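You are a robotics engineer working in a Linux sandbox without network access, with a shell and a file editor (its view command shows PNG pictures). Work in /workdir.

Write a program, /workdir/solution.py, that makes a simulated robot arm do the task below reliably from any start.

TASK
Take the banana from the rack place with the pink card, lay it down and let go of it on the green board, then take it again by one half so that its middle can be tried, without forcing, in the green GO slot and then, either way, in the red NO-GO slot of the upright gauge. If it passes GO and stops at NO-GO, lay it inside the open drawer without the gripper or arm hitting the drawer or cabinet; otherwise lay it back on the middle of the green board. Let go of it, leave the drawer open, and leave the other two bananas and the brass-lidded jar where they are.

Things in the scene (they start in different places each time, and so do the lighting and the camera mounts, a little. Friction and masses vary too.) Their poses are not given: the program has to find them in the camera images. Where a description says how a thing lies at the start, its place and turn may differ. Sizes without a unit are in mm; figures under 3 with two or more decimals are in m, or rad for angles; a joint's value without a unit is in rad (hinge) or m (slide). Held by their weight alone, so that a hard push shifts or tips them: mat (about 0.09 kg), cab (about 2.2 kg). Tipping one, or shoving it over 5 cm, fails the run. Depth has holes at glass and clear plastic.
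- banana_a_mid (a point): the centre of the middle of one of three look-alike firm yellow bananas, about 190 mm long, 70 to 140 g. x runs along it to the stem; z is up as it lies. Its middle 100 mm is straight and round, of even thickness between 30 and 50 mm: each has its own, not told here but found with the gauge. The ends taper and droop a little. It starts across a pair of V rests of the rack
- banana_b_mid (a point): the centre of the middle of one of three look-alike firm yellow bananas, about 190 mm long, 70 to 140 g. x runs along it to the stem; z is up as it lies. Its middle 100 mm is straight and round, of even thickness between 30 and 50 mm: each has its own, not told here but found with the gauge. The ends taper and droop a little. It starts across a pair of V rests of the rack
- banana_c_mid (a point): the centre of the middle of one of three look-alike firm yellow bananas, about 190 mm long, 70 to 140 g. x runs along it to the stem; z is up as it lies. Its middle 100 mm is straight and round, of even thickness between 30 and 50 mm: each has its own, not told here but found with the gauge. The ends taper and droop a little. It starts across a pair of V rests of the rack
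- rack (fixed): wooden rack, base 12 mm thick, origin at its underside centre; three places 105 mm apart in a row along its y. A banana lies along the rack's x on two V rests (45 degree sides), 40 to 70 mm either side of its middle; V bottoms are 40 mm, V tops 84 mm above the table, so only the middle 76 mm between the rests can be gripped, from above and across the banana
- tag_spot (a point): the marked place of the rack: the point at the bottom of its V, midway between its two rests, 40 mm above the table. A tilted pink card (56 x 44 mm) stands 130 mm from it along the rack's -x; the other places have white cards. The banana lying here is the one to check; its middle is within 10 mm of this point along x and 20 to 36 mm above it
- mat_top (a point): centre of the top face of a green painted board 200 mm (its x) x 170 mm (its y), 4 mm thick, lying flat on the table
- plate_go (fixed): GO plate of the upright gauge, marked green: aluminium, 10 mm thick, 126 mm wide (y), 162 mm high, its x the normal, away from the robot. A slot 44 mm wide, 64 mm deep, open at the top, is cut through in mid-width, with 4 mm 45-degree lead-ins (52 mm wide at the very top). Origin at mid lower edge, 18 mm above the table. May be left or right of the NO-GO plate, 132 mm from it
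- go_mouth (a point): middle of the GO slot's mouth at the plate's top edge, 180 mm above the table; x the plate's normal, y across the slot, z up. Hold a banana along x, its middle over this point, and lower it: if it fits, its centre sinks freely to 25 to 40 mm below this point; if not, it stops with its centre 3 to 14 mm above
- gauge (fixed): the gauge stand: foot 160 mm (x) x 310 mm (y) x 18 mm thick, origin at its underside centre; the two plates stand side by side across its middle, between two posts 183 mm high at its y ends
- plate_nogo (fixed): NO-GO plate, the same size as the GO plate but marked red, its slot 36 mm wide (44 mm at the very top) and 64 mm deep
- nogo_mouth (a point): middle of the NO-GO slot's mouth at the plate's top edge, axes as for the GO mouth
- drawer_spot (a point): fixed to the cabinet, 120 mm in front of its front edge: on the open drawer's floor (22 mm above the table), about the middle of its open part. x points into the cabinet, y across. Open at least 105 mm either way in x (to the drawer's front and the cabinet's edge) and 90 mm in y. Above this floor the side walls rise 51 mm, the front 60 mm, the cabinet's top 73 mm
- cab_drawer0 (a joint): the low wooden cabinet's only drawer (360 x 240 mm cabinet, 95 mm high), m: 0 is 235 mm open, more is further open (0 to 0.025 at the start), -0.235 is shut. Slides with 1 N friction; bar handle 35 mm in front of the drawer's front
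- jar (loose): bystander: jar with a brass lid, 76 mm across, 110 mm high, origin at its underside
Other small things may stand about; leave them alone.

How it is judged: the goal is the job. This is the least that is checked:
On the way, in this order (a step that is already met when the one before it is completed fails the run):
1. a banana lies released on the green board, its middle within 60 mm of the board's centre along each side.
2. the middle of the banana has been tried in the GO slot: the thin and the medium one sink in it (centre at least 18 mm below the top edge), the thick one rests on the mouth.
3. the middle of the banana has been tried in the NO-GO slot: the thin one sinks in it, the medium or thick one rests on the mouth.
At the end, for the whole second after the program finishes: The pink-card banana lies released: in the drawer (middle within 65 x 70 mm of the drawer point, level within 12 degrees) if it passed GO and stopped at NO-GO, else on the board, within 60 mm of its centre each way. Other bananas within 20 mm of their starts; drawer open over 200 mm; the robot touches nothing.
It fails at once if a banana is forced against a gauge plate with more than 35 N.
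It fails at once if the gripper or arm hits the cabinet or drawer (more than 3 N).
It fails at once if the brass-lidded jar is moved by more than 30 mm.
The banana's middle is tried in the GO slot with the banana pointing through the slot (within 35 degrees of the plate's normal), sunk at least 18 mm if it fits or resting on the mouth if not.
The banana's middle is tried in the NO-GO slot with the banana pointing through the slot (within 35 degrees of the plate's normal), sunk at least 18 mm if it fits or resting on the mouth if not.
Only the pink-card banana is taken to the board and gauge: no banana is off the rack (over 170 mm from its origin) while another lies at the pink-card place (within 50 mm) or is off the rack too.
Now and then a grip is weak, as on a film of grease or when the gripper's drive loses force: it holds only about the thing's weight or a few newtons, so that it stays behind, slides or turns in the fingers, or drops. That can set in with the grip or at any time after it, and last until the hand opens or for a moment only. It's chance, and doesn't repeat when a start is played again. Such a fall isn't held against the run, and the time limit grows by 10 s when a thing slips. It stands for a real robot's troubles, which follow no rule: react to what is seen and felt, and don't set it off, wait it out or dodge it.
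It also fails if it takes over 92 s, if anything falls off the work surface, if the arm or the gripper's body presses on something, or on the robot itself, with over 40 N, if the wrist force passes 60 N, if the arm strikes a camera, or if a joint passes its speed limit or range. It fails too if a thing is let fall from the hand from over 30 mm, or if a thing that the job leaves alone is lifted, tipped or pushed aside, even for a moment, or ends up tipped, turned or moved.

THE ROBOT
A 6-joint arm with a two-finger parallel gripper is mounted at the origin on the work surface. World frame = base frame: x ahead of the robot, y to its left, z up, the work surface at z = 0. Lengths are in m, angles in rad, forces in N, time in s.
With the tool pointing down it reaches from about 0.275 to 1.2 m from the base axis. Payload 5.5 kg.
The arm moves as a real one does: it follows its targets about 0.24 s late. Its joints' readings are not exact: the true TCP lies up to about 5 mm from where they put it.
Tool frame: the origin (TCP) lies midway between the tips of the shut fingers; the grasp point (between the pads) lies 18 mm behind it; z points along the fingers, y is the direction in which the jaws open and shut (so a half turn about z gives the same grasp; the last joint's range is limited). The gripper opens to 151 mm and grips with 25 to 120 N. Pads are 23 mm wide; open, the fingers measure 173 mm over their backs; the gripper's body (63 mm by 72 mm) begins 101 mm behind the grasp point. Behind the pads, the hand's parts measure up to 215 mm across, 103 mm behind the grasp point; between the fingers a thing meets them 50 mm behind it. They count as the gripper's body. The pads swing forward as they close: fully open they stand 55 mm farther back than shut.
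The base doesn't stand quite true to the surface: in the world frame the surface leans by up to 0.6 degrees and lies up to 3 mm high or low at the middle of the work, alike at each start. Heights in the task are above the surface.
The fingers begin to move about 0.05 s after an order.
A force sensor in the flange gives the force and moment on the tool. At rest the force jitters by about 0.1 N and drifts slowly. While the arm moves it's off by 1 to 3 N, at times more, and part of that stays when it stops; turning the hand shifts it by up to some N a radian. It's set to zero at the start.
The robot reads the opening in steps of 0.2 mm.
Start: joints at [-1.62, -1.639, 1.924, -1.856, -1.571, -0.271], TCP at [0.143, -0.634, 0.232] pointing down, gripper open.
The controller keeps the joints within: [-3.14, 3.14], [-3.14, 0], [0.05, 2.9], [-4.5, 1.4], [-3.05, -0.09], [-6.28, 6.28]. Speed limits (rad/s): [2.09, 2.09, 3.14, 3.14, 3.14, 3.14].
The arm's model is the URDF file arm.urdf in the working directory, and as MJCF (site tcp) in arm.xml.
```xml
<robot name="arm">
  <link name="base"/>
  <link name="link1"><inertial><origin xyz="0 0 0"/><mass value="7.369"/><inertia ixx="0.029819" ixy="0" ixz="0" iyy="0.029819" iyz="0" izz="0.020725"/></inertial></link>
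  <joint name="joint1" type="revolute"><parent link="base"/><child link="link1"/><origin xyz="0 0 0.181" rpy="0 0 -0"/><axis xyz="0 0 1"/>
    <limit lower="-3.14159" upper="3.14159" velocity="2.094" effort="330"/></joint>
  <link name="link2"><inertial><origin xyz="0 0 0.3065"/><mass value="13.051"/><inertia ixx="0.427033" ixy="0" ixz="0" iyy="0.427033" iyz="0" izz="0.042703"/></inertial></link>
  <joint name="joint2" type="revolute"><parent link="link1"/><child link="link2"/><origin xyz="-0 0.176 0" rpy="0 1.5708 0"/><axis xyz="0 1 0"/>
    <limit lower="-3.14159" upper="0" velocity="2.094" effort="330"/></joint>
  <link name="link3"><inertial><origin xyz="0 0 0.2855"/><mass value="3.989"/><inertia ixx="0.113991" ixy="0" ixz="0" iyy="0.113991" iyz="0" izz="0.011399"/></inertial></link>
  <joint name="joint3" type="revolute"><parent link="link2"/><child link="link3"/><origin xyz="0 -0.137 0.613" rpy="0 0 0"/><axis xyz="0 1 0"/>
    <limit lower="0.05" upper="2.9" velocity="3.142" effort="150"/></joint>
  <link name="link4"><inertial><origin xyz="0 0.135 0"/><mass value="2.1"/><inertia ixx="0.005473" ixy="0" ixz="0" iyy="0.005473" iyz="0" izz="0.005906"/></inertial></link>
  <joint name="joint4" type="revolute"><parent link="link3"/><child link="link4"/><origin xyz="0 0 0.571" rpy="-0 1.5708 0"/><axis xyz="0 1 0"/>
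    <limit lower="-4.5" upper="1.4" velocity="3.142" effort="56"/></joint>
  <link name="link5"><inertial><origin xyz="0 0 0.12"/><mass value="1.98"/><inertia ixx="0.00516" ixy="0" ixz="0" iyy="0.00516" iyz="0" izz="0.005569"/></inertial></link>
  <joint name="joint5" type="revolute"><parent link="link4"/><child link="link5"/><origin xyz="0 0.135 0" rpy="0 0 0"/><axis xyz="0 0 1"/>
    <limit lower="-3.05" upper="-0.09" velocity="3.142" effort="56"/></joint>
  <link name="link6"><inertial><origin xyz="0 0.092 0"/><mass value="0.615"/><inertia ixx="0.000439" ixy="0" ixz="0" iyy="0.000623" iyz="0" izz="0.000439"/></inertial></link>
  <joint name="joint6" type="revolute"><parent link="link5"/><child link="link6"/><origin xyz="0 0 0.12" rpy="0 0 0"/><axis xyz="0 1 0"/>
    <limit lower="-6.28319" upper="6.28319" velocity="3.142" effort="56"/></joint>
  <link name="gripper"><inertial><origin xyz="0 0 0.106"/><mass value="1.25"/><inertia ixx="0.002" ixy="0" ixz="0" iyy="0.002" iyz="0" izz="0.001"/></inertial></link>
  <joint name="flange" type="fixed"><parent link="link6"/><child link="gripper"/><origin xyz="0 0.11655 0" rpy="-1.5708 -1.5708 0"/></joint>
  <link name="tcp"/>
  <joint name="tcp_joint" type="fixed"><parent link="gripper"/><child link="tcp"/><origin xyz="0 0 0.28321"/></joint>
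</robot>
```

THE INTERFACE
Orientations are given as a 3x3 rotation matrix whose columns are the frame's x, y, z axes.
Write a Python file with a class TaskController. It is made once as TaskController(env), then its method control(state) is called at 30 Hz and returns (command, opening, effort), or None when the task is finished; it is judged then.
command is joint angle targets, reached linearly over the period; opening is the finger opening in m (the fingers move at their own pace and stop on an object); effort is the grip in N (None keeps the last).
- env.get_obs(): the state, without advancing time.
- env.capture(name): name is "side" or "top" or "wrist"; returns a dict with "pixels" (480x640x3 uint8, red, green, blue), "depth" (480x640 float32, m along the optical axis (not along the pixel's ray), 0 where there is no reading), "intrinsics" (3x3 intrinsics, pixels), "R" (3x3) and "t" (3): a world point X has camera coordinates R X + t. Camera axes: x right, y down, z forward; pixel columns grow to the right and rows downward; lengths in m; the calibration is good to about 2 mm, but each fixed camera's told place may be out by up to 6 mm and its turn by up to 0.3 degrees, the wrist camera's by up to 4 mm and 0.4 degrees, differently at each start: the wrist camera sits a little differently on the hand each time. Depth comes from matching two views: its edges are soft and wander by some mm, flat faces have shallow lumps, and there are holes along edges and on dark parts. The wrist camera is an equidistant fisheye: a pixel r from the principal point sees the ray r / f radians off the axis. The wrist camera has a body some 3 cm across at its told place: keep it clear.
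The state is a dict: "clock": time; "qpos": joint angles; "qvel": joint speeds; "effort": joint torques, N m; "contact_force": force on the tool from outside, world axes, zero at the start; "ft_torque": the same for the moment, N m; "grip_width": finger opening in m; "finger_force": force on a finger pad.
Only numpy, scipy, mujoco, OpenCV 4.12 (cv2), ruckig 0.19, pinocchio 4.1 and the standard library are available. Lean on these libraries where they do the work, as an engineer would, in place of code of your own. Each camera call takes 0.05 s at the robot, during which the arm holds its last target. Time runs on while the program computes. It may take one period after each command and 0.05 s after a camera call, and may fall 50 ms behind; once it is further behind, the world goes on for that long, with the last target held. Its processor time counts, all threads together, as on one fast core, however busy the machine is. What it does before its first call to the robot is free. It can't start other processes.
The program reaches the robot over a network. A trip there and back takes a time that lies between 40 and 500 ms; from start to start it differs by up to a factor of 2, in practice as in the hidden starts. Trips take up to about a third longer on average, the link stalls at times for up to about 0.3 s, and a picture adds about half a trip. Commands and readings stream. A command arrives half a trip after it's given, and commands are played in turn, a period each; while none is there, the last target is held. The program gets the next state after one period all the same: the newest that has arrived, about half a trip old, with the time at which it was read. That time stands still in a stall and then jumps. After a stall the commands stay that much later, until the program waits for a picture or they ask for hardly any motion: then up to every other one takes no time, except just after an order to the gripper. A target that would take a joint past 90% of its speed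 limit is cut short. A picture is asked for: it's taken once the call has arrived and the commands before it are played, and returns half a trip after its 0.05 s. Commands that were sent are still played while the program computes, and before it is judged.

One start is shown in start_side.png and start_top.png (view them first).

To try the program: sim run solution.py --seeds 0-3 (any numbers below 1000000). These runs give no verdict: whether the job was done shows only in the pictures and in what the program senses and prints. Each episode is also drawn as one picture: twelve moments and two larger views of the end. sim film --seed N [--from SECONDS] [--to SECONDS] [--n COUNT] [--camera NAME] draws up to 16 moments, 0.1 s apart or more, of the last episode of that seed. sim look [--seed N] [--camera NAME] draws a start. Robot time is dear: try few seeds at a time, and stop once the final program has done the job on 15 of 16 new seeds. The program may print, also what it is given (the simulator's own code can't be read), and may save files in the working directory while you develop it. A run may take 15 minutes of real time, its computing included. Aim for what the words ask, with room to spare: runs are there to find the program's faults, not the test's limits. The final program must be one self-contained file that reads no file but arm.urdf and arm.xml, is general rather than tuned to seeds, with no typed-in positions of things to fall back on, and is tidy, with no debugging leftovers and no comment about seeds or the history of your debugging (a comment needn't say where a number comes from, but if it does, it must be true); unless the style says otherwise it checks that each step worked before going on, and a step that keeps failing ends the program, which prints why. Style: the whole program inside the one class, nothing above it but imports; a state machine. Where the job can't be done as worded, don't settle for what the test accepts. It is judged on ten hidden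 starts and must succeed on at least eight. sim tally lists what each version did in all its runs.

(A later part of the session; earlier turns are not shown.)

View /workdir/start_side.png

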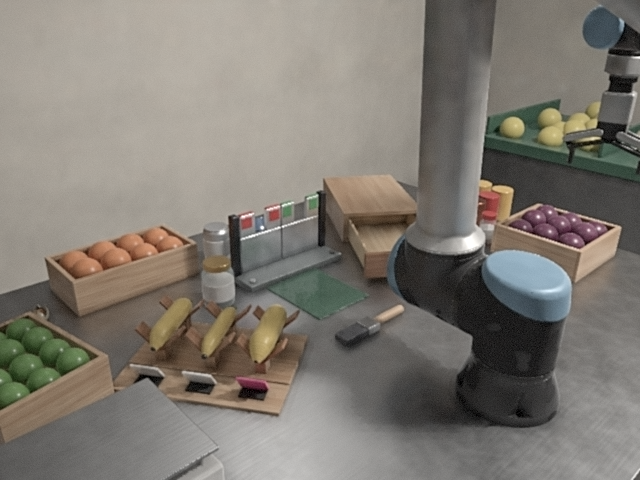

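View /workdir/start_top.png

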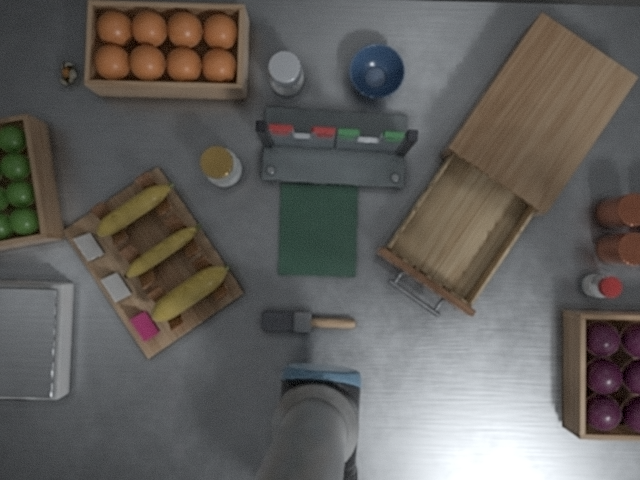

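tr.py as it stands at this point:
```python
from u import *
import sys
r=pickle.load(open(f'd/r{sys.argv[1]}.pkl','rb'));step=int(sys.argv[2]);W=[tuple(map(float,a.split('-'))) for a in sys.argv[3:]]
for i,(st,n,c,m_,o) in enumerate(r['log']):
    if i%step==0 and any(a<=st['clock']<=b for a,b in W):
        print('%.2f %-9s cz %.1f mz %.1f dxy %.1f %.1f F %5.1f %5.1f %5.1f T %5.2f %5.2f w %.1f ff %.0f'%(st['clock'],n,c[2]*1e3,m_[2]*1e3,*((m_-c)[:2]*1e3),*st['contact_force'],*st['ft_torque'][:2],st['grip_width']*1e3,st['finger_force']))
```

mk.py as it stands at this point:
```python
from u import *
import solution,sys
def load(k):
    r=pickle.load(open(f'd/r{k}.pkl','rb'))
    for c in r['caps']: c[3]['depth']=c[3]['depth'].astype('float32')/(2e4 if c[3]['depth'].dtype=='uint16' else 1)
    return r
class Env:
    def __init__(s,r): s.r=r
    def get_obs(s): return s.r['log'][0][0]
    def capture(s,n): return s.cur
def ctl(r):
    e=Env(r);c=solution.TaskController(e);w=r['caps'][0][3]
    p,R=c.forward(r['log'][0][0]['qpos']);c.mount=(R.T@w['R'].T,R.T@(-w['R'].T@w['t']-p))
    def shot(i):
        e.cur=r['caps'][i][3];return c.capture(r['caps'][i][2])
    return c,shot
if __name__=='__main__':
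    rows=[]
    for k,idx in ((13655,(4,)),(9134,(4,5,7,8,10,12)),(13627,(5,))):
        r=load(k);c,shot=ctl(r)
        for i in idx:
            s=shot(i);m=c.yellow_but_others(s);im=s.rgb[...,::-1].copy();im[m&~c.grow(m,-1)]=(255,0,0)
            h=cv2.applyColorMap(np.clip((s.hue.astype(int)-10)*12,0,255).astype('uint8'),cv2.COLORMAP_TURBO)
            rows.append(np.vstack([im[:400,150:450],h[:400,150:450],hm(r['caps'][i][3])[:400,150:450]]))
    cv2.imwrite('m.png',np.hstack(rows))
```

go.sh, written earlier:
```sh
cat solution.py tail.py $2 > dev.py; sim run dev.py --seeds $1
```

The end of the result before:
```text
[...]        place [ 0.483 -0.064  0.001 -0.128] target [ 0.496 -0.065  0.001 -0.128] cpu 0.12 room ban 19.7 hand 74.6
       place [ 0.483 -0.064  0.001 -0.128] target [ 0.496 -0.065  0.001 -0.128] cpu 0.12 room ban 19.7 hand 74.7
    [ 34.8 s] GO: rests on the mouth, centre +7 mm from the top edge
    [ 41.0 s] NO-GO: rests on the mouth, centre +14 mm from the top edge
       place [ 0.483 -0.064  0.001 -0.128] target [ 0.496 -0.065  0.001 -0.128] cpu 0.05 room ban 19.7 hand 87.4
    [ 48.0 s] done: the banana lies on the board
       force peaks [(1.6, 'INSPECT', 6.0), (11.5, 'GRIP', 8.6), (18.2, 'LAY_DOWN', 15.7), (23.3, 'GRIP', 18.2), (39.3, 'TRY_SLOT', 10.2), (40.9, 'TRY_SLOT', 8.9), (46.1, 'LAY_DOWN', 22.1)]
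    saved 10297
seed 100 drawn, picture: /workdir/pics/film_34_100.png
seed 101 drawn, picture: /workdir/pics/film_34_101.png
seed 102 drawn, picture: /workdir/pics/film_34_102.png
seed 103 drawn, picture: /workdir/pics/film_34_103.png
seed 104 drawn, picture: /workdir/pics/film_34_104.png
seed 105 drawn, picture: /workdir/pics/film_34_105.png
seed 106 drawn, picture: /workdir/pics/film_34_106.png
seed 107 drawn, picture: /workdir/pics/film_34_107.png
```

```bash
cd /workdir; sed -n '/^seed 104/,/saved/p' o1.txt | head -16 | cut -c1-200;  python tr.py 4595 2 22.5-25.2; python tr.py 16217 2 39.0-40.8 44.9-45.7; cat > g6.py <<'E'
from mk import *
r=load(28725);c,shot=ctl(r);t=shot(1);c.table=t.table;c.mouths=c.find_gauge(t);print(c.mouths);ims=[]
for i in (3,7):
    s=shot(i);im=s.rgb[...,::-1].copy();m=c.paint(s,'NO-GO');o=im.copy();o[m&~c.grow(m,-1)]=255;ims+=[im[100:260],o[100:260]];print(c.find_mouth(s,'GO'))
cv2.imwrite('m.png',cv2.resize(np.vstack(ims),None,fx=2.5,fy=2.5))
E
python g6.py
```

View /workdir/m.png

```text
seed 104: ran (62.9 s, 0.58 s of it while the program computed)
  peaks (forces smoothed over 0.04 s; joint_speed as a share of its limit): {'wrist_N': 22.07, 'joint_speed': 0.53}
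  printed:
       mouth GO [ 0.6596 -0.0463  0.1801 -0.0461]
       mouth NO-GO [ 0.6664  0.0847  0.1802 -0.0501]
       banana 0.136 [0.4941 0.2935 0.0645] [-0.058  0.998 -0.011] d 31.0 sh 0
       place [ 0.452  0.001  0.007 -0.056] target [ 0.452  0.001  0.007 -0.056] cpu 0.15 room ban 30.2 hand 48.1
       grip [ 0.494  0.294  0.052 -1.513] room 23.6
    [ 11.9 s] CHECK_GRIP: no banana to be seen in the hand
       banana 0.136 [0.4941 0.2939 0.0647] [-0.061  0.998 -0.006] d 30.6 sh 68
       place [ 0.452  0.001  0.007 -0.056] target [ 0.452  0.001  0.007 -0.056] cpu 0.15 room ban 30.2 hand 49.2
       grip [ 0.494  0.294  0.054 -1.51 ] room 23.7
       19.0 held [-0.3 -0.3 -9.2] [ 1.    -0.007 -0.005] w 27.6 jaw -0.4
       place [ 0.452  0.001  0.007 -0.056] target [ 0.452  0.001  0.007 -0.056] cpu 0.15 room ban 30.2 hand 49.2
       22.1 held [  1.8  -0.4 -10.3] [ 1.     0.003 -0.001] w 27.6 jaw -0.4
       banana 0.136 [0.4512 0.0018 0.0219] [-0.998  0.06   0.009] d 32.6 sh 68
22.51 LAY_DOWN  cz 104.4 mz 131.6 dxy 0.0 0.1 F  -0.6   2.0  -0.5 T -0.02  0.05 w 27.6 ff 64
22.57 LAY_DOWN  cz 94.4 mz 129.1 dxy 0.1 -0.0 F  -1.1   1.6  -0.4 T -0.01  0.05 w 27.6 ff 64
22.64 LAY_DOWN  cz 84.4 mz 124.4 dxy 0.2 -0.1 F  -0.9   1.3   0.4 T -0.01  0.04 w 27.6 ff 64
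22.70 LAY_DOWN  cz 74.4 mz 118.8 dxy 0.3 -0.1 F  -0.6   1.9   0.1 T -0.01  0.06 w 27.6 ff 64
22.77 LAY_DOWN  cz 64.4 mz 110.1 dxy 0.3 -0.1 F  -1.5   1.3  -0.4 T -0.02  0.04 w 27.6 ff 64
22.83 LAY_DOWN  cz 54.4 mz 102.5 dxy 0.4 -0.1 F  -1.6   1.6  -0.7 T -0.02  0.05 w 27.6 ff 64
22.90 LAY_DOWN  cz 44.4 mz 93.4 dxy 0.4 -0.2 F  -1.1   1.0  -0.2 T -0.02  0.05 w 27.6 ff 64
22.98 LAY_DOWN  cz 34.4 mz 82.7 dxy 0.5 -0.2 F  -0.6   2.0  -0.5 T -0.01  0.05 w 27.6 ff 64
23.04 LAY_DOWN  cz 25.3 mz 73.0 dxy 0.5 -0.2 F  -0.4   2.1  -1.3 T -0.01  0.05 w 27.6 ff 64
23.10 LAY_DOWN  cz 20.2 mz 64.4 dxy 0.5 -0.2 F   0.1   1.3  -0.7 T -0.01  0.04 w 27.6 ff 64
23.18 LAY_DOWN  cz 19.2 mz 53.3 dxy 0.5 -0.2 F  -1.0   1.3  -0.3 T -0.01  0.05 w 27.6 ff 64
23.23 LAY_DOWN  cz 19.2 mz 46.1 dxy 0.5 -0.2 F  -0.9   2.0  -0.3 T -0.02  0.04 w 27.6 ff 64
23.30 LAY_DOWN  cz 19.2 mz 36.6 dxy 0.3 -0.1 F  -1.6   1.5  -0.9 T -0.02  0.05 w 27.6 ff 64
23.38 LAY_DOWN  cz 19.2 mz 29.8 dxy 0.1 -0.0 F  -1.3   1.5  -1.9 T -0.01  0.06 w 27.6 ff 64
23.43 LAY_DOWN  cz 19.2 mz 26.1 dxy -0.1 0.0 F  -0.9   2.0  -1.8 T -0.00  0.05 w 27.6 ff 64
23.50 LAY_DOWN  cz 19.2 mz 23.4 dxy -0.1 0.0 F  -0.6   1.8  -1.5 T -0.01  0.04 w 27.6 ff 64
23.57 LAY_DOWN  cz 19.2 mz 21.7 dxy -0.1 0.0 F  -1.1   2.1  -1.5 T -0.00  0.04 w 27.6 ff 64
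23.62 LAY_DOWN  cz 19.2 mz 20.8 dxy -0.1 0.1 F  -0.8   2.1  -2.0 T  0.00  0.04 w 27.6 ff 64
23.71 LAY_DOWN  cz 19.2 mz 20.0 dxy -0.1 0.1 F  -0.8   1.9  -1.5 T -0.00  0.03 w 27.6 ff 64
23.77 LAY_DOWN  cz 19.1 mz 19.6 dxy -0.1 0.1 F  -0.3   1.3  -0.9 T -0.01  0.05 w 27.6 ff 64
23.83 LAY_DOWN  cz 18.8 mz 19.4 dxy -0.1 0.1 F  -0.8   1.6  -0.8 T -0.01  0.05 w 27.6 ff 64
23.90 LAY_DOWN  cz 18.6 mz 19.3 dxy -0.1 0.0 F  -0.9   1.3  -0.5 T -0.01  0.05 w 27.6 ff 64
23.96 LAY_DOWN  cz 18.3 mz 19.2 dxy -0.1 0.0 F  -0.5   1.5  -0.7 T -0.01  0.04 w 27.6 ff 64
24.04 LAY_DOWN  cz 18.0 mz 19.0 dxy -0.1 0.0 F  -0.6   1.3  -0.5 T -0.02  0.04 w 27.6 ff 64
24.10 LAY_DOWN  cz 17.8 mz 18.9 dxy -0.1 0.0 F  -1.1   1.5  -0.6 T -0.01  0.05 w 27.6 ff 64
24.17 LAY_DOWN  cz 17.5 mz 18.7 dxy -0.1 0.0 F  -1.3   1.6  -0.7 T -0.01  0.05 w 27.6 ff 64
24.23 LAY_DOWN  cz 17.2 mz 18.5 dxy -0.1 0.0 F  -1.1   1.3  -0.3 T -0.02  0.04 w 27.6 ff 64
24.30 LAY_DOWN  cz 17.0 mz 18.2 dxy -0.1 0.0 F  -1.0   1.4  -0.3 T -0.01  0.05 w 27.6 ff 64
24.37 LAY_DOWN  cz 16.7 mz 18.0 dxy -0.1 0.0 F  -0.5   1.3  -0.4 T -0.02  0.05 w 27.6 ff 64
24.44 LAY_DOWN  cz 16.4 mz 17.7 dxy -0.1 0.0 F  -0.4   1.7  -0.6 T -0.02  0.06 w 27.6 ff 64
24.51 LAY_DOWN  cz 16.2 mz 17.4 dxy -0.1 0.0 F  -0.3   1.4   0.1 T -0.01  0.05 w 31.1 ff 12
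24.57 LAY_DOWN  cz 16.0 mz 17.2 dxy -0.1 0.0 F -16.3   6.4  59.9 T  1.52  5.57 w 29.1 ff 40
24.63 LAY_DOWN  cz 16.8 mz 17.8 dxy 0.9 -0.4 F  -5.0   3.1  20.1 T  0.61  1.75 w 27.3 ff 61
24.71 LAY_DOWN  cz 17.2 mz 17.7 dxy 1.1 -0.4 F   1.0   1.5   8.2 T  0.03 -0.21 w 28.0 ff 52
24.77 LAY_DOWN  cz 17.2 mz 16.9 dxy 0.4 -0.1 F  -1.0   1.5  -0.3 T  0.01  0.10 w 36.3 ff 0
24.84 LAY_DOWN  cz 17.2 mz 16.6 dxy 0.0 -0.0 F  -0.9   1.4   0.6 T -0.01  0.04 w 45.5 ff 0
24.90 LAY_DOWN  cz 17.2 mz 16.7 dxy -0.0 0.0 F  -0.6   1.1   0.5 T -0.02  0.04 w 45.7 ff 0
24.97 LAY_DOWN  cz 17.2 mz 16.8 dxy -0.0 0.0 F  -0.7   1.1   0.5 T -0.03  0.04 w 45.7 ff 0
25.04 LAY_DOWN  cz 19.2 mz 17.0 dxy 0.0 -0.0 F  -0.7   1.5   0.3 T -0.01  0.04 w 45.7 ff 0
25.11 LAY_DOWN  cz 26.2 mz 17.0 dxy 0.0 -0.0 F  -0.9   1.3   0.3 T -0.02  0.03 w 45.7 ff 0
25.18 LAY_DOWN  cz 38.1 mz 17.2 dxy -0.0 0.0 F  -1.0   1.6  -0.1 T -0.01  0.04 w 45.7 ff 0
39.17 TRY_SLOT  cz 174.1 mz 172.6 dxy 0.2 -0.0 F  -4.4   3.0   6.2 T  0.29  0.98 w 45.2 ff 66
39.23 TRY_SLOT  cz 178.9 mz 172.6 dxy 0.2 -0.0 F  -4.5   3.3   6.3 T  0.29  0.98 w 45.2 ff 66
39.27 TRY_SLOT  cz 184.3 mz 172.6 dxy 0.2 -0.0 F  -4.2   3.6   6.0 T  0.31  0.95 w 45.2 ff 66
39.37 TRY_SLOT  cz 189.6 mz 172.9 dxy 0.2 0.0 F  -0.4   3.1   1.1 T  0.20 -0.39 w 45.2 ff 66
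39.44 TRY_SLOT  cz 194.9 mz 173.6 dxy 0.0 0.0 F  -1.6   2.7  -0.9 T  0.10  0.13 w 45.2 ff 66
39.50 TRY_SLOT  cz 200.2 mz 174.6 dxy -0.2 0.0 F  -1.3   2.8  -2.1 T  0.12  0.15 w 45.2 ff 66
39.57 TRY_SLOT  cz 204.0 mz 177.0 dxy -0.2 0.0 F  -1.3   2.7  -2.5 T  0.12  0.13 w 45.2 ff 66
39.63 TRY_SLOT  cz 204.6 mz 180.3 dxy -0.2 0.0 F  -1.5   2.6  -2.1 T  0.11  0.12 w 45.2 ff 66
39.71 LAY_DOWN  cz 204.5 mz 184.9 dxy 0.5 0.6 F  -1.1   2.4  -2.4 T  0.12  0.12 w 45.2 ff 66
39.76 LAY_DOWN  cz 204.3 mz 188.3 dxy 4.6 4.0 F  -1.3   2.8  -1.6 T  0.10  0.13 w 45.2 ff 66
39.83 LAY_DOWN  cz 204.2 mz 193.5 dxy 15.4 8.7 F  -1.2   2.8  -1.4 T  0.12  0.12 w 45.2 ff 66
39.90 LAY_DOWN  cz 204.0 mz 197.3 dxy 33.2 13.4 F  -1.1   2.9  -1.6 T  0.14  0.11 w 45.2 ff 66
39.97 LAY_DOWN  cz 203.8 mz 199.9 dxy 56.5 17.7 F  -0.5   2.9  -1.4 T  0.21  0.01 w 45.2 ff 66
40.03 LAY_DOWN  cz 203.6 mz 201.6 dxy 80.9 21.0 F   0.9   3.9  -2.0 T  0.23 -0.15 w 45.2 ff 66
40.10 LAY_DOWN  cz 203.5 mz 202.5 dxy 102.4 23.3 F   0.4   3.5  -1.4 T  0.20 -0.23 w 45.2 ff 66
40.17 LAY_DOWN  cz 203.3 mz 203.2 dxy 119.8 24.6 F   1.4   2.2  -0.9 T  0.15 -0.32 w 45.2 ff 66
40.23 LAY_DOWN  cz 203.1 mz 203.8 dxy 132.3 25.3 F   0.4   3.0  -1.4 T  0.15 -0.22 w 45.2 ff 66
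40.30 LAY_DOWN  cz 202.9 mz 204.4 dxy 140.7 25.6 F  -0.2   2.1  -2.6 T  0.14 -0.15 w 45.2 ff 66
40.37 LAY_DOWN  cz 202.8 mz 205.0 dxy 144.9 25.6 F  -1.9   2.6  -2.2 T  0.12 -0.03 w 45.2 ff 66
40.44 LAY_DOWN  cz 202.6 mz 205.6 dxy 139.7 24.8 F   0.7   2.4  -2.4 T  0.11  0.00 w 45.2 ff 66
40.50 LAY_DOWN  cz 202.4 mz 205.9 dxy 132.3 25.2 F  -0.2   4.3  -1.7 T  0.10  0.06 w 45.2 ff 66
40.57 LAY_DOWN  cz 202.3 mz 206.2 dxy 114.1 24.6 F   0.2   2.0  -2.0 T  0.10  0.12 w 45.2 ff 66
40.63 LAY_DOWN  cz 202.1 mz 206.3 dxy 90.7 21.6 F  -0.8   2.4  -1.1 T  0.09  0.25 w 45.2 ff 66
40.71 LAY_DOWN  cz 202.0 mz 206.1 dxy 64.3 16.4 F  -3.6   3.4  -1.5 T  0.11  0.42 w 45.2 ff 66
40.76 LAY_DOWN  cz 202.0 mz 205.7 dxy 49.0 13.0 F  -3.8   2.5  -0.8 T  0.08  0.49 w 45.2 ff 66
44.96 LAY_DOWN  cz 10.5 mz 12.3 dxy -0.1 0.1 F  -1.0   2.8  -0.8 T  0.11  0.12 w 45.2 ff 66
45.02 LAY_DOWN  cz 10.2 mz 12.1 dxy -0.1 0.1 F  -1.6   3.2  -1.1 T  0.10  0.13 w 45.2 ff 66
45.08 LAY_DOWN  cz 10.0 mz 11.9 dxy -0.1 0.0 F  -1.8   3.5  -0.8 T  0.11  0.20 w 45.2 ff 66
45.14 LAY_DOWN  cz 10.3 mz 11.7 dxy 0.0 -0.0 F  -2.9   3.3   4.5 T  0.36  0.61 w 45.2 ff 66
45.22 LAY_DOWN  cz 11.6 mz 11.7 dxy 0.3 -0.1 F  -3.8   3.7   9.6 T  0.52  0.98 w 45.2 ff 66
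45.27 LAY_DOWN  cz 11.8 mz 11.6 dxy 0.5 -0.2 F  -4.8   4.2  13.3 T  0.66  1.24 w 45.2 ff 67
45.34 LAY_DOWN  cz 11.8 mz 11.6 dxy 0.7 -0.3 F  -5.3   4.7  17.1 T  0.82  1.56 w 45.2 ff 67
45.42 LAY_DOWN  cz 11.8 mz 11.3 dxy 0.8 -0.4 F  -1.6   1.7  -0.6 T  0.02  0.02 w 47.9 ff 4
45.47 LAY_DOWN  cz 11.8 mz 10.7 dxy 0.3 -0.1 F  -2.2   2.9  -0.4 T  0.12  0.14 w 54.2 ff 0
45.55 LAY_DOWN  cz 11.8 mz 10.6 dxy -0.0 0.0 F  -2.1   3.0   0.6 T  0.10  0.09 w 62.0 ff 0
45.62 LAY_DOWN  cz 11.8 mz 10.9 dxy -0.0 0.0 F  -1.3   3.3   0.1 T  0.11  0.08 w 62.3 ff 0
45.67 LAY_DOWN  cz 11.8 mz 11.1 dxy -0.0 0.0 F  -0.9   2.7  -0.2 T  0.10  0.07 w 62.3 ff 0
{'GO': array([ 0.7004, -0.1217,  0.1779,  0.0782]), 'NO-GO': array([0.6897, 0.0154, 0.1779, 0.0782])}
[ 0.6988 -0.1137  0.1797  0.0942]
[ 0.699  -0.1136  0.1798  0.0965]
```

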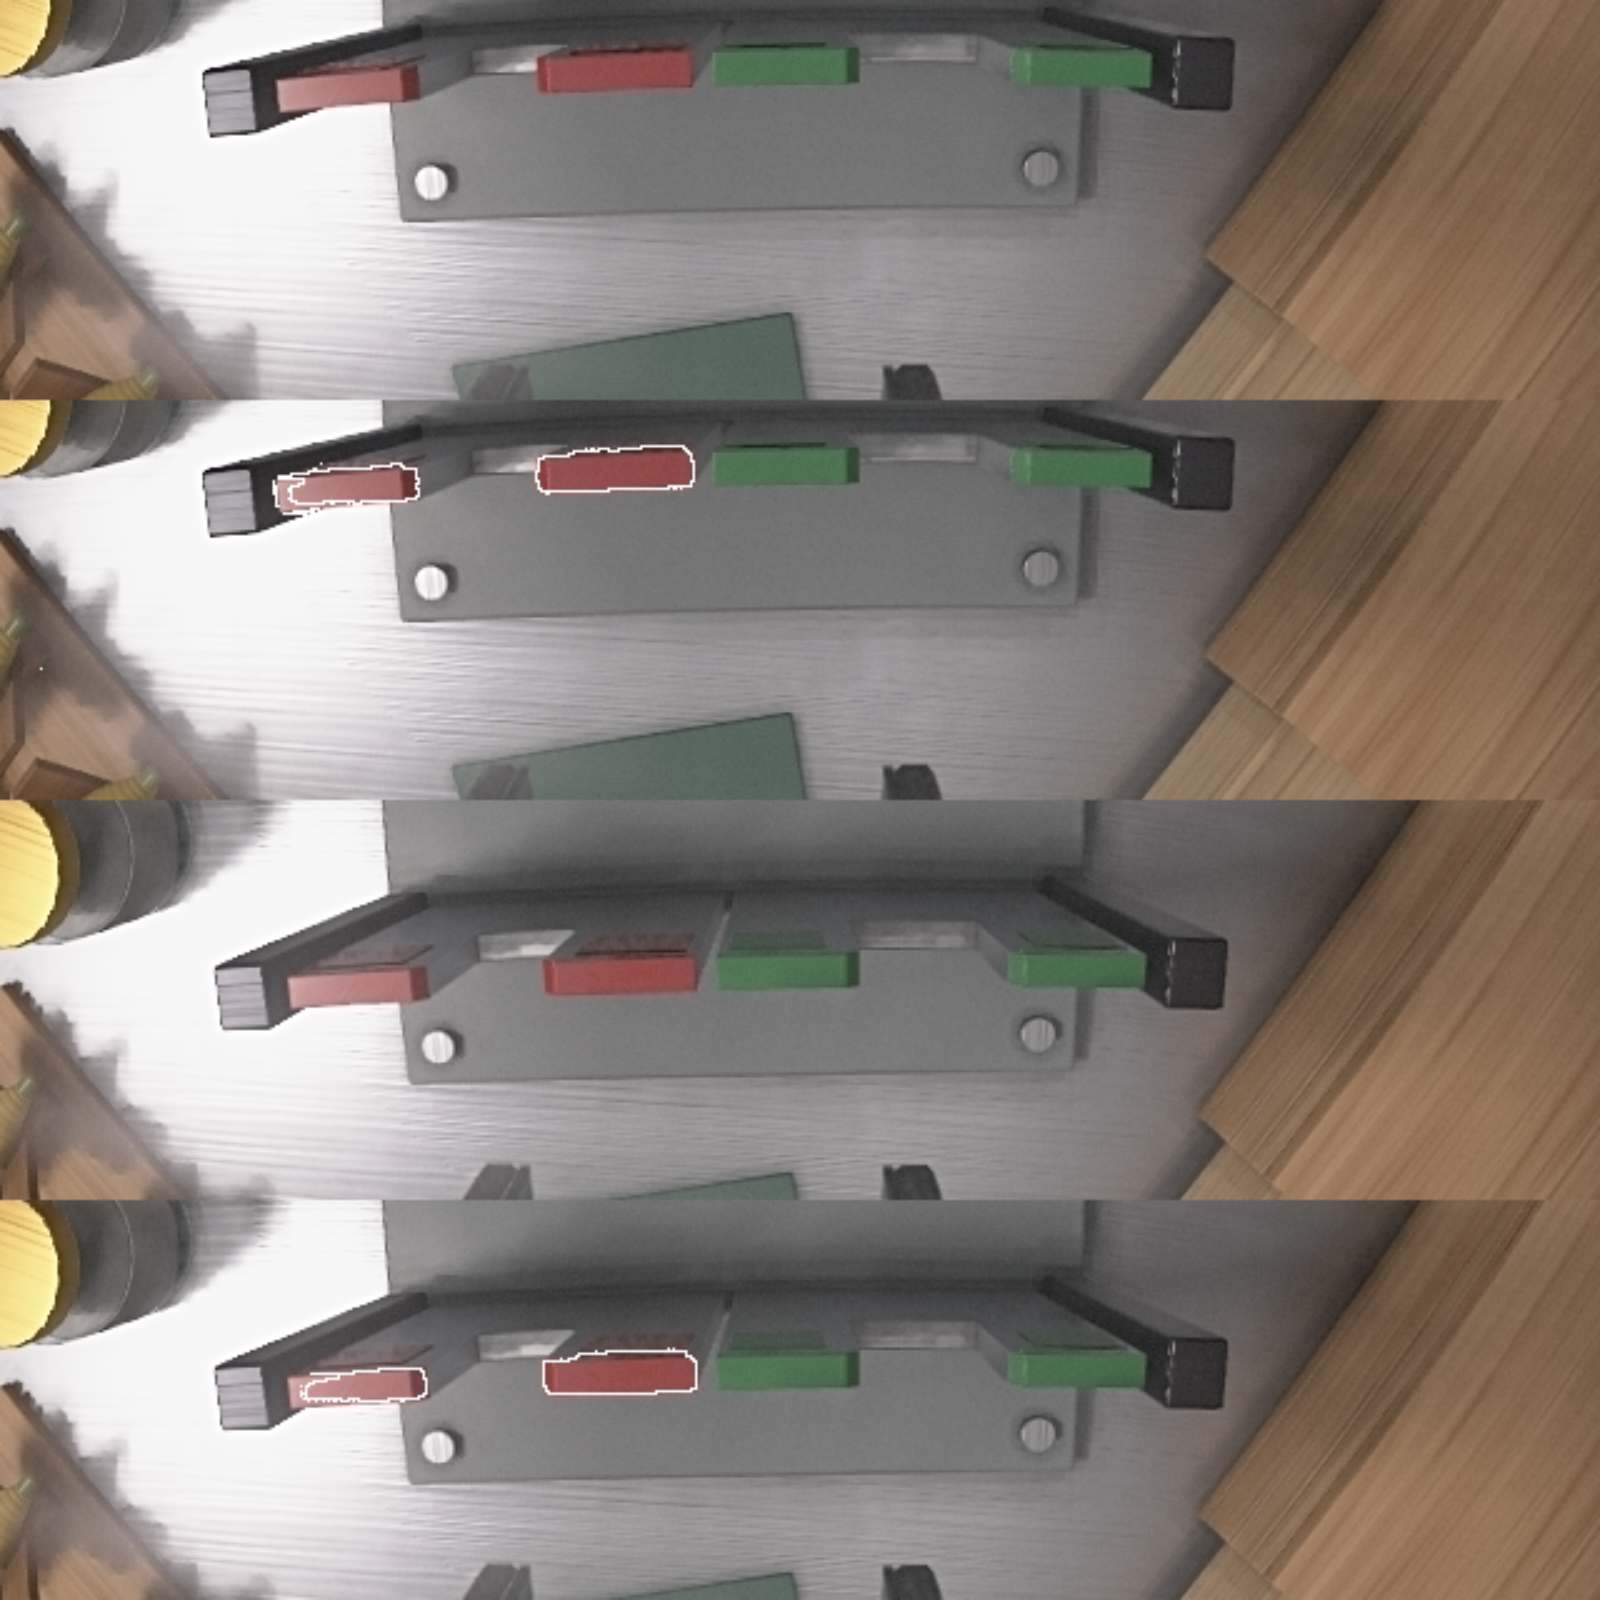

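```bash
cd /workdir && cat solution.py | head -620
```

```bash
cd /workdir && tail -n +621 solution.py
```

```bash
cd /workdir && cat mk.py g6.py re_.py ed.py go.sh tail.py; sim tally
```

```text
from collections import Counter, deque
from itertools import product
from types import SimpleNamespace

import cv2
import mujoco
import numpy as np
from ruckig import InputParameter, OutputParameter, Ruckig, Synchronization
from scipy.optimize import least_squares
from scipy.spatial.transform import Rotation


class TaskController:
    """Checks the pink-card banana in a GO / NO-GO gauge and sorts it.

    A state machine: each state is a generator that yields once per control
    period and returns the name of the next state. The hand always points down,
    so a pose is (x, y, z, yaw), yaw being the heading of the tool's x axis,
    which is the side that the wrist camera is on. Units are m, rad, N and s.
    """

    PERIOD = 1 / 30
    MAX_FAULTS = 5              # per state, before the program gives up
    MAX_VISITS = 14             # likewise, for going round in circles

    # The things.
    BANANA_REACH = 0.10         # from its middle to either end
    BOARD_SIZE = (0.200, 0.170)
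    BOARD_HEIGHT = 0.004
    PLATE_TOP = 0.180
    PLATE_WIDTH = 0.126
    PLATE_THICKNESS = 0.010
    SLOT_WIDTH = {"GO": 0.044, "NO-GO": 0.036}
    CABINET_TOP = 0.095
    DRAWER_FLOOR = 0.022
    DRAWER_SPOT = 0.120         # from the cabinet's front edge to the open drawer's middle

    # The hand.
    PAD_GIVE = 5.5e-5           # m by which the opening reads short, per N of grip
    SENSOR_LEVER = 0.385        # from the pads to the point that moments are given about
    PADS = np.array([0.0, 0.0, -0.014])     # where they pinch the banana, in the tool frame
    LEAST_REACH = 0.30

    # Handling.
    GRIP_FORCE = 60.0
    LIGHT_GRIP = 25.0
    LOOSE_GRIP = 12.0           # still holds the banana, but lets it turn
    HALF_GRIP = 0.036           # from the banana's middle to the pads
    FINGER_ROOM = 0.014         # opening beyond the banana's thickness
    LEAST_ROOM = 0.003          # between the hand or the banana and anything else
    OFF_CENTRE = 0.051          # the furthest from a place's middle that the banana is laid
    LOOK_OPENING = 0.075
    CRUISE_HEIGHT = 0.26        # above everything on the table
    HOVER = 0.045               # banana's centre above a slot's mouth, for aiming
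    SUNK = 0.030                # banana's centre below the mouth, if it fits

    class Fault(Exception):
        """A step did not work; `resume` is the state that should follow."""

        def __init__(self, reason, resume):
            super().__init__(reason)
            self.resume = resume

    def __init__(self, env):
        cv2.setNumThreads(1)
        self.model = mujoco.MjModel.from_xml_path("arm.xml")
        self.data = mujoco.MjData(self.model)
        self.ruckig = Ruckig(4, self.PERIOD)
        self.motion = InputParameter(4)
        self.motion_step = OutputParameter(4)
        self.motion.synchronization = Synchronization.Phase
        self.motion.max_acceleration = [1.6, 1.6, 1.6, 4.0]
        self.motion.max_jerk = [12.0, 12.0, 12.0, 30.0]

        self.env = env
        self.obs = env.get_obs()
        self.joints = np.array(self.obs["qpos"])
        position, rotation = self.forward(self.joints)
        self.home = np.r_[position, np.arctan2(rotation[1, 0], rotation[0, 0])]
        self.motion.current_position = self.home.tolist()
        self.aim(self.home)
        self.opening, self.effort = self.LOOK_OPENING, self.GRIP_FORCE
        self.wrenches = deque(maxlen=6)

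        self.rays = {}              # camera name -> ray of each pixel
        self.mount = None           # wrist camera's (rotation, position) in the tool frame
        self.jaw_centre = 0.0       # tool y at which the wrist camera sees the jaws' middle
        self.overview = None        # the picture from the top camera
        self.table = None           # z of the table as a plane in (x, y, 1)
        self.obstacles = None       # points on everything but the pink-card banana
        self.surroundings = None    # the same around the lying banana, from close by
        self.board = self.drawer = None     # poses of the board's top and the drawer's floor
        self.mouths = {}            # slot name -> pose of its mouth
        self.others = []            # the bananas to leave alone
        self.banana = None          # the pink-card banana where it was last seen lying
        self.held = None            # the same in the tool frame, while it is gripped
        self.thickness = None       # as the fingers measure it
        self.shoulder = None        # from its middle to where the taper is well under way
        self.pickup = None          # pose of the grip, until the banana is carried off
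        self.carried_gap = None     # gap between the pads, watched while the banana is carried
        self.firm = False           # the grip had its force and its gap when last checked
        self.has_slid = False       # the banana has moved in this grip
        self.set_down = False       # the banana has just been laid down on purpose
        self.laid_on_board = False
        self.passes = {}            # slot name -> whether the banana sank in it

        self.states = {
            "SURVEY": self.survey, "INSPECT": self.inspect, "LOCATE": self.locate,
            "GRIP": self.grip, "CHECK_GRIP": self.check_grip, "TRY_SLOT": self.try_slot,
            "LAY_DOWN": self.lay_down, "PUT_BACK": self.put_back, "SEARCH": self.search,
            "FINISH": self.finish,
        }
        self.faults, self.visits = Counter(), Counter()
        self.enter("SURVEY")

    # ------------------------------------------------------------ state machine

    def control(self, state):
        self.obs = state
        self.wrenches.append(np.r_[state["contact_force"], state["ft_torque"]])
        while self.activity is not None:
            try:
                self.watch_grip()
                next(self.activity)
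                return self.advance(), self.opening, self.effort
            except StopIteration as end:
                self.enter(end.value)
            except self.Fault as fault:
                self.handle(fault)
        return None

    def enter(self, name):
        self.visits[name] += 1
        if self.visits[name] > self.MAX_VISITS:
            self.report(f"giving up: back in {name} again and again without getting on")
            name = "FAILED"
        self.state = name
        self.activity = self.states[name]() if name in self.states else None

    def handle(self, fault):
        """Halt, without going any lower, and take up the state that the fault asks for."""
        halt = self.measured()
        halt[2] = max(halt[2], self.commanded()[2])
        self.aim(halt)
        self.faults[self.state] += 1
        if self.faults[self.state] >= self.MAX_FAULTS or fault.resume == "FAILED":
            self.report(f"giving up in {self.state}: {fault}")
            self.enter("FAILED")
        else:
            self.report(f"{self.state}: {fault}")
            self.enter(fault.resume)

    def watch_grip(self):
        if self.carried_gap is None:
            return
        if self.pad_gap() < self.carried_gap - 0.003:
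            reason = "the banana is slipping out of the fingers"
        elif self.firm and self.obs["finger_force"] < self.LOOSE_GRIP:
            reason = "the grip has lost its force"
        else:
            return
        self.carried_gap = None
        raise self.Fault(reason, "CHECK_GRIP")

    def pad_gap(self):
        """The thickness of what is between the pads."""
        return self.obs["grip_width"] + self.PAD_GIVE * self.obs["finger_force"]

    def report(self, text):
        print(f"[{self.obs['clock']:5.1f} s] {text}")

    def next_slot(self):
        return next((name for name in self.SLOT_WIDTH if name not in self.passes), None)

    def destination(self):
        return self.drawer if self.passes == {"GO": True, "NO-GO": False} else self.board

    # ------------------------------------------------------------------- states

    def survey(self):
        """Find everything roughly from above, while the arm is out of the way."""
        yield from self.move(self.home, 0.5)
        yield from self.settle(0.0002)
        wrist = self.env.capture("wrist")
        position, rotation = self.forward(self.obs["qpos"])
        self.mount = (rotation.T @ wrist["R"].T,
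                      rotation.T @ (-wrist["R"].T @ wrist["t"] - position))
        shot = self.overview = self.capture("top")
        self.table = shot.table
        self.banana, self.others = self.find_marked_banana(shot)
        self.mouths = self.find_gauge(shot)
        self.drawer = self.find_drawer(shot, self.find_cabinet(shot))
        return "INSPECT"

    def inspect(self):
        """Measure the drawer, gauge and board with the wrist camera on the way over."""
        top = self.overview
        yield from self.move(self.viewpoint(self.drawer, 0.0, self.CRUISE_HEIGHT), 0.7)
        over_drawer = yield from self.look()
        drawer = self.find_drawer(over_drawer, self.offset(self.drawer, self.DRAWER_SPOT))

        gauge = np.mean(list(self.mouths.values()), axis=0)
        retry_step = 0.015 * self.faults["INSPECT"]     # another angle gives other reflections
        yield from self.move(self.viewpoint(gauge, -0.065 + retry_step, self.CRUISE_HEIGHT), 0.7)
        over_gauge = yield from self.look()
        mouths = {name: self.find_mouth(over_gauge, name) for name in self.mouths}
        if any(mouth is None for mouth in mouths.values()):
            raise self.Fault("can't make out the gauge's plates", "INSPECT")
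        self.jaw_centre = self.find_jaw_centre(over_gauge)

        board = self.find_board([top])
        yield from self.move(self.viewpoint(board, -0.035, self.CRUISE_HEIGHT), 0.7)
        over_board = yield from self.look()

        # From here on, everything is placed as the wrist camera sees it.
        shift = np.mean([mouths[name] - self.mouths[name] for name in mouths], axis=0)[:2]
        self.drawer, self.mouths, self.table = drawer, mouths, over_board.table
        top.points[..., :2] += shift
        top.points[..., 2] = top.height + self.table_z(np.moveaxis(top.points, 2, 0))
        for banana in [self.banana, *self.others]:
            banana.centre[:2] += shift
        self.board = self.find_board([top, over_board])

        def near_board(points):
            ahead, left = self.local(points, board)
            return (abs(ahead - 0.015) < 0.105) & (abs(left) < 0.15)

        far = np.vstack([self.standing_points(top),
                         self.nearby(self.standing_points(over_drawer), drawer, 0.2)])
        close = self.standing_points(over_board)
        tall = far[:, 2] > self.table_z(board) + 0.1
        points = np.vstack([far[tall | ~near_board(far)], close[near_board(close)]])
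        self.obstacles = self.without(points, self.banana, 0.04)
        return "LOCATE"

    def locate(self):
        """Measure the lying banana from close by and decide what it needs next."""
        pose = np.r_[self.banana.centre, self.outward(self.heading(self.banana.axis))]
        view = self.viewpoint(pose, -0.045, pose[2] + 0.10)
        view[2] = max(view[2], self.clear_height(view, view))
        yield from self.travel(view)
        shot = yield from self.look()
        pixels = self.banana_pixels(shot, self.banana.centre, 0.08)
        if pixels is None:
            raise self.Fault("the banana is not where it was expected", "SEARCH")
        self.banana, span = self.fit_banana(shot, *pixels)
        self.surroundings = self.standing_points(shot, pixels[0])
        # A fallen banana may stay partly hidden; its middle is then found once it is in the hand.
        enough = 0.06 if self.shoulder and self.faults["LOCATE"] else 0.12
        if not enough < span < 0.16:
            raise self.Fault("can't make out the whole banana", "LOCATE")
        self.shoulder = self.shoulder or span / 2
        self.laid_on_board |= self.set_down and self.lies_on(self.board)
        self.set_down = False
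        if self.next_slot() is None and self.lies_on(self.destination()):
            return "FINISH"
        return "GRIP"

    def grip(self):
        """Take the banana, by one half if the gauge is next, and lift it a little."""
        thickness = self.thickness or 2 * self.banana.radius + 0.003    # its shaded rim is missed
        if not self.laid_on_board:
            self.plan_place(self.board, thickness, 0.0)     # leave it be if the board has no room
        pose = self.plan_grip(thickness)
        self.opening = thickness + self.FINGER_ROOM
        yield from self.travel(pose + [0, 0, thickness + 0.01, 0])
        yield from self.settle(0.015)
        yield from self.move(pose + [0, 0, 0.012, 0], 0.1, blend=0.002)
        if (yield from self.press(pose[2], 0.03, 8.0)):
            yield from self.rise(0.08)
            raise self.Fault("the fingers met something on the way down", "LOCATE")

        # The pads swing forward as they shut: the hand eases up, and full force comes with the lift.
        self.opening, self.effort = 0.0, self.LIGHT_GRIP
        self.aim(pose + [0, 0, 0.0015, 0], 0.02)
        yield from self.fingers_at_rest(below=thickness + self.FINGER_ROOM / 2)
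        felt = self.pad_gap()
        if abs(felt - thickness) > 0.007:
            yield from self.let_go(thickness)
            raise self.Fault(f"the fingers shut to {felt * 1000:.0f} mm", "LOCATE")
        self.thickness = self.thickness or felt
        self.pickup = pose
        self.aim(pose + [0, 0, 0.028, 0], 0.1)
        yield from self.wait(0.1)
        self.effort, self.has_slid = self.GRIP_FORCE, False
        yield from self.move(self.goal, 0.1)
        return "CHECK_GRIP"

    def check_grip(self):
        """See whether and how the banana sits in the hand."""
        self.carried_gap = None
        yield from self.settle(0.002)
        yield from self.fingers_at_rest()
        self.see_held((yield from self.look()))
        self.carried_gap = self.pad_gap()
        self.firm = (self.obs["finger_force"] > self.LOOSE_GRIP
                     and self.carried_gap > self.thickness - 0.003)
        if self.pickup is not None:
            tilt_change = abs(self.held.axis[2]) - abs(self.banana.axis[2])
            if not self.firm or abs(tilt_change) > 0.08 or self.held.centre[2] > 0.025:
                raise self.Fault("the banana did not come up properly", "PUT_BACK")
            self.pickup = None
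        if self.laid_on_board and self.next_slot() and self.fit_for_gauge():
            return "TRY_SLOT"
        return "LAY_DOWN"

    def try_slot(self):
        """Aim the banana's middle at the next slot and lower it by feel."""
        name = self.next_slot()
        above = np.array([0, 0, self.HOVER, 0])
        start = self.hand_pose(self.mouths[name] + above)
        if self.goal[2] < start[2] - self.HOVER:
            yield from self.move(np.r_[self.goal[:2], start[2], self.goal[3]], 0.3)
            yield from self.look_at_held()
        yield from self.travel(start)
        for _ in range(3):
            mouth = self.find_mouth((yield from self.look_at_held()), name)
            if mouth is not None:       # else the look during INSPECT has to do
                self.mouths[name] = mouth
            level = self.hand_pose(self.mouths[name])
            error = level + above - self.goal
            yield from self.move(level + above, 0.1)
            if np.linalg.norm(error[:2]) < 0.005 and abs(error[3]) < 0.03:
                break

        yield from self.move(level + [0, 0, 0.018, 0], 0.08)
        yield from self.settle()
        sank = yield from self.feel_down(level)
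        height = self.measured()[2] - level[2]
        yield from self.look_at_held()
        yield from self.move(np.r_[self.goal[:2], level[2] + self.HOVER, self.goal[3]], 0.08)
        spare = self.SLOT_WIDTH[name] - self.thickness
        if abs(spare) > 0.002 and sank != (spare > 0):
            raise self.Fault(f"the {name} trial contradicts the fingers' opening", "CHECK_GRIP")
        self.passes[name] = sank
        self.report(f"{name}: {'sinks' if sank else 'rests on the mouth'}, "
                    f"centre {height * 1000:+.0f} mm from the top edge")
        return "TRY_SLOT" if self.next_slot() else "LAY_DOWN"

    def lay_down(self):
        """Lay the banana in the drawer or on the board and let go of it."""
        tilted = abs(self.held.axis[2]) > 0.12
        target = self.board if tilted else self.destination()
        place = self.plan_place(target, self.thickness, (self.held.centre - self.PADS) @ self.held.axis)
        radius = self.thickness / 2
        middle = place + [0, 0, radius, 0]
        if tilted:
            yield from self.lay_down_tilted(middle)
        else:
            pose = self.hand_pose(middle)
            if self.distance_to_goal(np.r_[pose[:2], self.goal[2], pose[3]]) > 0.008:
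                height = max(self.clear_height(self.goal, pose), pose[2] + 0.03)
                yield from self.travel(np.r_[pose[:2], height, pose[3]])
                yield from self.look_at_held()
            yield from self.move(pose + [0, 0, 0.005 + 0.06 * abs(self.held.axis[2]), 0], 0.15)
            self.carried_gap = None     # from this height a slip does no harm
            yield from self.settle()
            # Down to a touch, but never so low that it could be the fingertips'.
            lowest = max(pose[2] - 0.004, place[2] + 0.004 - self.tip_retreat(self.thickness))
            yield from self.press(lowest, 0.004, 2.0)
        self.set_down = True
        self.banana.centre, self.banana.axis = middle[:3], self.direction(place[3])
        yield from self.let_go(self.thickness)
        return "LOCATE"

    def put_back(self):
        """Set a banana that is badly held down where it was, to take it afresh."""
        self.loosen()
        if self.pad_gap() > self.thickness - 0.005:     # else it has stayed behind
            yield from self.press(self.pickup[2] + 0.003, 0.015, 6.0)
        yield from self.let_go(self.thickness)
        return "LOCATE"

    def search(self):
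        """Find a banana that got away: below the hand first, then further off."""
        self.held = self.pickup = self.carried_gap = None
        lost_at = self.goal
        yield from self.move(np.r_[lost_at[:2], max(lost_at[2], self.CRUISE_HEIGHT), lost_at[3]], 0.3)
        yield from self.settle(0.01)
        self.opening = self.LOOK_OPENING
        gauge = np.mean(list(self.mouths.values()), axis=0)
        rack = np.r_[np.mean([other.centre for other in self.others + [self.banana]], axis=0), 0]
        places = [self.offset(self.board, -0.08), self.offset(gauge, 0.03), rack, self.drawer]
        places.sort(key=lambda place: np.hypot(*(place - lost_at)[:2]))
        for place in [lost_at, *places]:
            yield from self.move(self.viewpoint(place, 0.0, self.CRUISE_HEIGHT), 0.5)
            shot = yield from self.look()
            found = self.long_things(shot, self.yellow_but_others(shot))
            if found:
                self.banana = min(found, key=lambda stray: np.hypot(*(stray.centre - lost_at[:3])[:2]))
                return "LOCATE"
        raise self.Fault("the banana is nowhere to be seen", "SEARCH")

    def finish(self):
        yield from self.settle()
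        where = "in the drawer" if self.destination() is self.drawer else "on the board"
        self.report(f"done: the banana lies {where}")
        return "DONE"

    # ----------------------------------------------------------- parts of states

    def look_at_held(self):
        """Take a picture and make sure that the banana has stayed put in the hand."""
        before = self.held
        shot = yield from self.look()
        self.see_held(shot)
        if (np.linalg.norm(self.held.centre - before.centre) > 0.006
                or abs(self.held.axis[2] - before.axis[2]) > 0.06):
            self.has_slid = True
            raise self.Fault("the banana has shifted in the fingers", "CHECK_GRIP")
        return shot

    def loosen(self):
        """Ease the grip by opening a hair: asking for less force does not back the fingers off."""
        self.carried_gap = None
        if self.obs["finger_force"] > self.LOOSE_GRIP:
            self.opening = self.pad_gap() - self.PAD_GIVE * self.LOOSE_GRIP

    def let_go(self, thickness):
        self.held = self.pickup = self.carried_gap = None
        self.opening = thickness + self.FINGER_ROOM
        yield from self.fingers_at_rest(above=self.opening - 0.002)
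        yield from self.move(self.goal + [0, 0, 0.10, 0], 0.2, blend=0.02)

    def press(self, lowest, speed, limit):
        """Lower the hand until it is pushed back with `limit`; return whether it was."""
        zero = self.wrench(6)
        for _ in range(round(8.0 / self.PERIOD)):
            height = self.measured()[2]
            if (self.wrench() - zero)[2] > limit:
                self.aim(np.r_[self.goal[:2], height, self.goal[3]])
                return True
            if height < lowest + 0.0007:
                break
            # The target never runs far ahead of the readings, should the link stall.
            self.aim(np.r_[self.goal[:2], max(lowest, height - 0.5 * speed), self.goal[3]], speed)
            yield
        return False

    def feel_down(self, level):
        """Lower the banana into a slot, giving way sideways; return whether it sank.

        `level` is the hand's pose with the banana's centre at the top edge. Once
        anything is felt, the target stays so close below the arm's reading that the
        arm's own give limits the load to a few newtons.
        """
        yield from self.wait(0.2)
        zero = self.wrench(6)
        along, across = self.direction(level[3]), self.direction(level[3] + np.pi / 2)
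        pose, resting = self.goal.copy(), 0.0
        for _ in range(round(14.0 / self.PERIOD)):
            load = self.wrench(3) - zero
            up, side = load[2], load[3:] @ along / self.SENSOR_LEVER
            height = self.measured()[2]
            if height < level[2] - self.SUNK + 0.001:
                return True
            resting = resting + self.PERIOD if up > 2.0 and abs(side) < 2.0 else 0.0
            if resting > 0.6:
                return height < level[2] - 0.02
            speed = 0.005 if height > level[2] - 0.004 else 0.018
            lead = 0.0005 if up > 1.5 or abs(side) > 1.0 else 0.5 * speed
            pose[2] = max(pose[2] - speed * self.PERIOD, height - lead, level[2] - self.SUNK)
            if abs(side) > 0.3:
                pose[:3] += across * np.clip(0.00025 * side, -0.0015, 0.0015) * self.PERIOD
            self.aim(pose, 0.03)
            yield
        raise self.Fault("the banana neither sinks nor comes to rest", "CHECK_GRIP")

    def lay_down_tilted(self, middle):
        """Stand the banana's low end on the board and swing it down in a loose grip."""
        swung, tilt, arm = self.plan_swing(middle)
        start = swung(tilt)
        yield from self.travel(np.r_[start[:2], swung(np.pi / 2)[2] + 0.02, start[3]])
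        self.see_held((yield from self.look()))
        swung, tilt, arm = self.plan_swing(middle)
        start, flat = swung(tilt) + [0, 0, 0.015, 0], swung(0.0)
        yield from self.move(np.r_[start[:2], max(start[2], self.goal[2]), start[3]], 0.1)
        yield from self.move(start, 0.1)
        yield from self.settle()
        zero = self.wrench(6)
        self.loosen()
        yield from self.press(flat[2] + 0.004, 0.01, 1.5)
        pose = self.goal.copy()
        below = min(pose[2] - swung(tilt)[2], 0.0)
        for angle in np.arange(tilt, 0, -0.04 * self.PERIOD / arm):
            pose[:2] = swung(angle)[:2]
            if (self.wrench() - zero)[2] < 8.0:
                pose[2] = max(swung(angle)[2] + below * angle / tilt, flat[2] + 0.004, pose[2] - 0.002)
            self.aim(pose, 0.08)
            yield
        yield from self.settle(0.002)
        if self.goal[2] > flat[2] + 0.012:
            yield from self.press(flat[2] + 0.004, 0.01, 8.0)

    # ------------------------------------------------------------------- motion

    def forward(self, joints):
        self.data.qpos[:] = joints
        mujoco.mj_kinematics(self.model, self.data)
        tcp = self.data.site("tcp")
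        return tcp.xpos.copy(), tcp.xmat.reshape(3, 3).copy()

    def advance(self):
        """Step the trajectory one period on and return the joint targets."""
        self.ruckig.update(self.motion, self.motion_step)
        self.motion_step.pass_to_input(self.motion)
        pose = self.commanded()
        jacobian = np.zeros((6, 6))
        for _ in range(3):
            position, rotation = self.forward(self.joints)
            mujoco.mj_comPos(self.model, self.data)
            mujoco.mj_jacSite(self.model, self.data, jacobian[:3], jacobian[3:],
                              self.model.site("tcp").id)
            turn = Rotation.from_matrix(self.tool_rotation(pose[3]) @ rotation.T).as_rotvec()
            self.joints = self.joints + np.linalg.solve(jacobian, np.r_[pose[:3] - position, turn])
        return self.joints

    def commanded(self):
        return np.array(self.motion.current_position)

    def measured(self):
        position, rotation = self.forward(self.obs["qpos"])
        yaw = self.motion.current_position[3]
        return np.r_[position, yaw + self.wrap(self.heading(rotation[:, 0]) - yaw)]

    def aim(self, pose, speed=0.2):
        self.goal = np.array(pose, float)
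        self.motion.target_position = self.goal.tolist()
        self.motion.max_velocity = [speed, speed, speed, 1.0]

    def distance_to_goal(self, pose):
        return np.linalg.norm((pose - self.goal) * [1, 1, 1, 0.1])

    def move(self, pose, speed, blend=1e-5):
        self.aim(pose, speed)
        while self.distance_to_goal(self.commanded()) > blend:
            yield

    def rise(self, height):
        yield from self.move(self.goal + [0, 0, height, 0], 0.15)

    def travel(self, pose):
        """Go up, across and down, no higher than the things on the way demand."""
        start = self.goal
        height = max(self.clear_height(start, pose), min(start[2], pose[2]))
        if height > start[2] + 0.001:
            yield from self.move(np.r_[start[:2], height, start[3]], 0.3, blend=0.008)
        if height > pose[2] + 0.001:
            yield from self.move(np.r_[pose[:2], height, pose[3]], 0.4)
            yield from self.settle(0.015)
            yield from self.move(pose, 0.25)
        else:
            yield from self.move(pose, 0.4)

    def wait(self, seconds):
        for _ in range(round(seconds / self.PERIOD)):
            yield

    def settle(self, tolerance=0.0006):
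        """Wait for the arm to catch up with its target."""
        for _ in range(round(2.0 / self.PERIOD)):
            if self.distance_to_goal(self.measured()) < tolerance:
                return
            yield

    def fingers_at_rest(self, above=-np.inf, below=np.inf):
        """Wait, for a while, until the opening is steady and within bounds."""
        readings = {}
        start = self.obs["clock"]
        while True:
            yield
            now, width = self.obs["clock"], self.obs["grip_width"]
            readings[now] = width
            recent = [reading for time, reading in readings.items() if time > now - 0.15]
            steady = len(recent) > 3 and np.ptp(recent) < 0.0005
            if (steady and above < width < below) or now > start + 1.5:
                return

    def wrench(self, samples=2):
        return np.mean(list(self.wrenches)[-samples:], axis=0)

    # ----------------------------------------------------------------- geometry

    @staticmethod
    def wrap(angle):
        return (angle + np.pi) % (2 * np.pi) - np.pi

    @staticmethod
    def heading(vector):
        return np.arctan2(vector[1], vector[0])

    @staticmethod
    def direction(yaw):
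        return np.array([np.cos(yaw), np.sin(yaw), 0.0])

    @staticmethod
    def tool_rotation(yaw):
        c, s = np.cos(yaw), np.sin(yaw)
        return np.array([[c, s, 0], [s, -c, 0], [0, 0, -1]])

    @staticmethod
    def outward(yaw):
        """Of the two headings along a line, the one that points away from the robot."""
        return (yaw + np.pi / 2 + 0.3) % np.pi - np.pi / 2 - 0.3

    @staticmethod
    def local(points, pose):
        """Coordinates of points ahead of and to the left of a pose."""
        dx, dy = points[..., 0] - pose[0], points[..., 1] - pose[1]
        c, s = np.cos(pose[3]), np.sin(pose[3])
        return c * dx + s * dy, c * dy - s * dx

    @staticmethod
    def offset(pose, ahead, left=0.0):
        c, s = np.cos(pose[3]), np.sin(pose[3])
        return pose + [c * ahead - s * left, s * ahead + c * left, 0, 0]

    def viewpoint(self, pose, ahead, height):
        view = self.offset(pose, ahead)
        view[:2] *= max(1.0, self.LEAST_REACH / np.hypot(*view[:2]))
```

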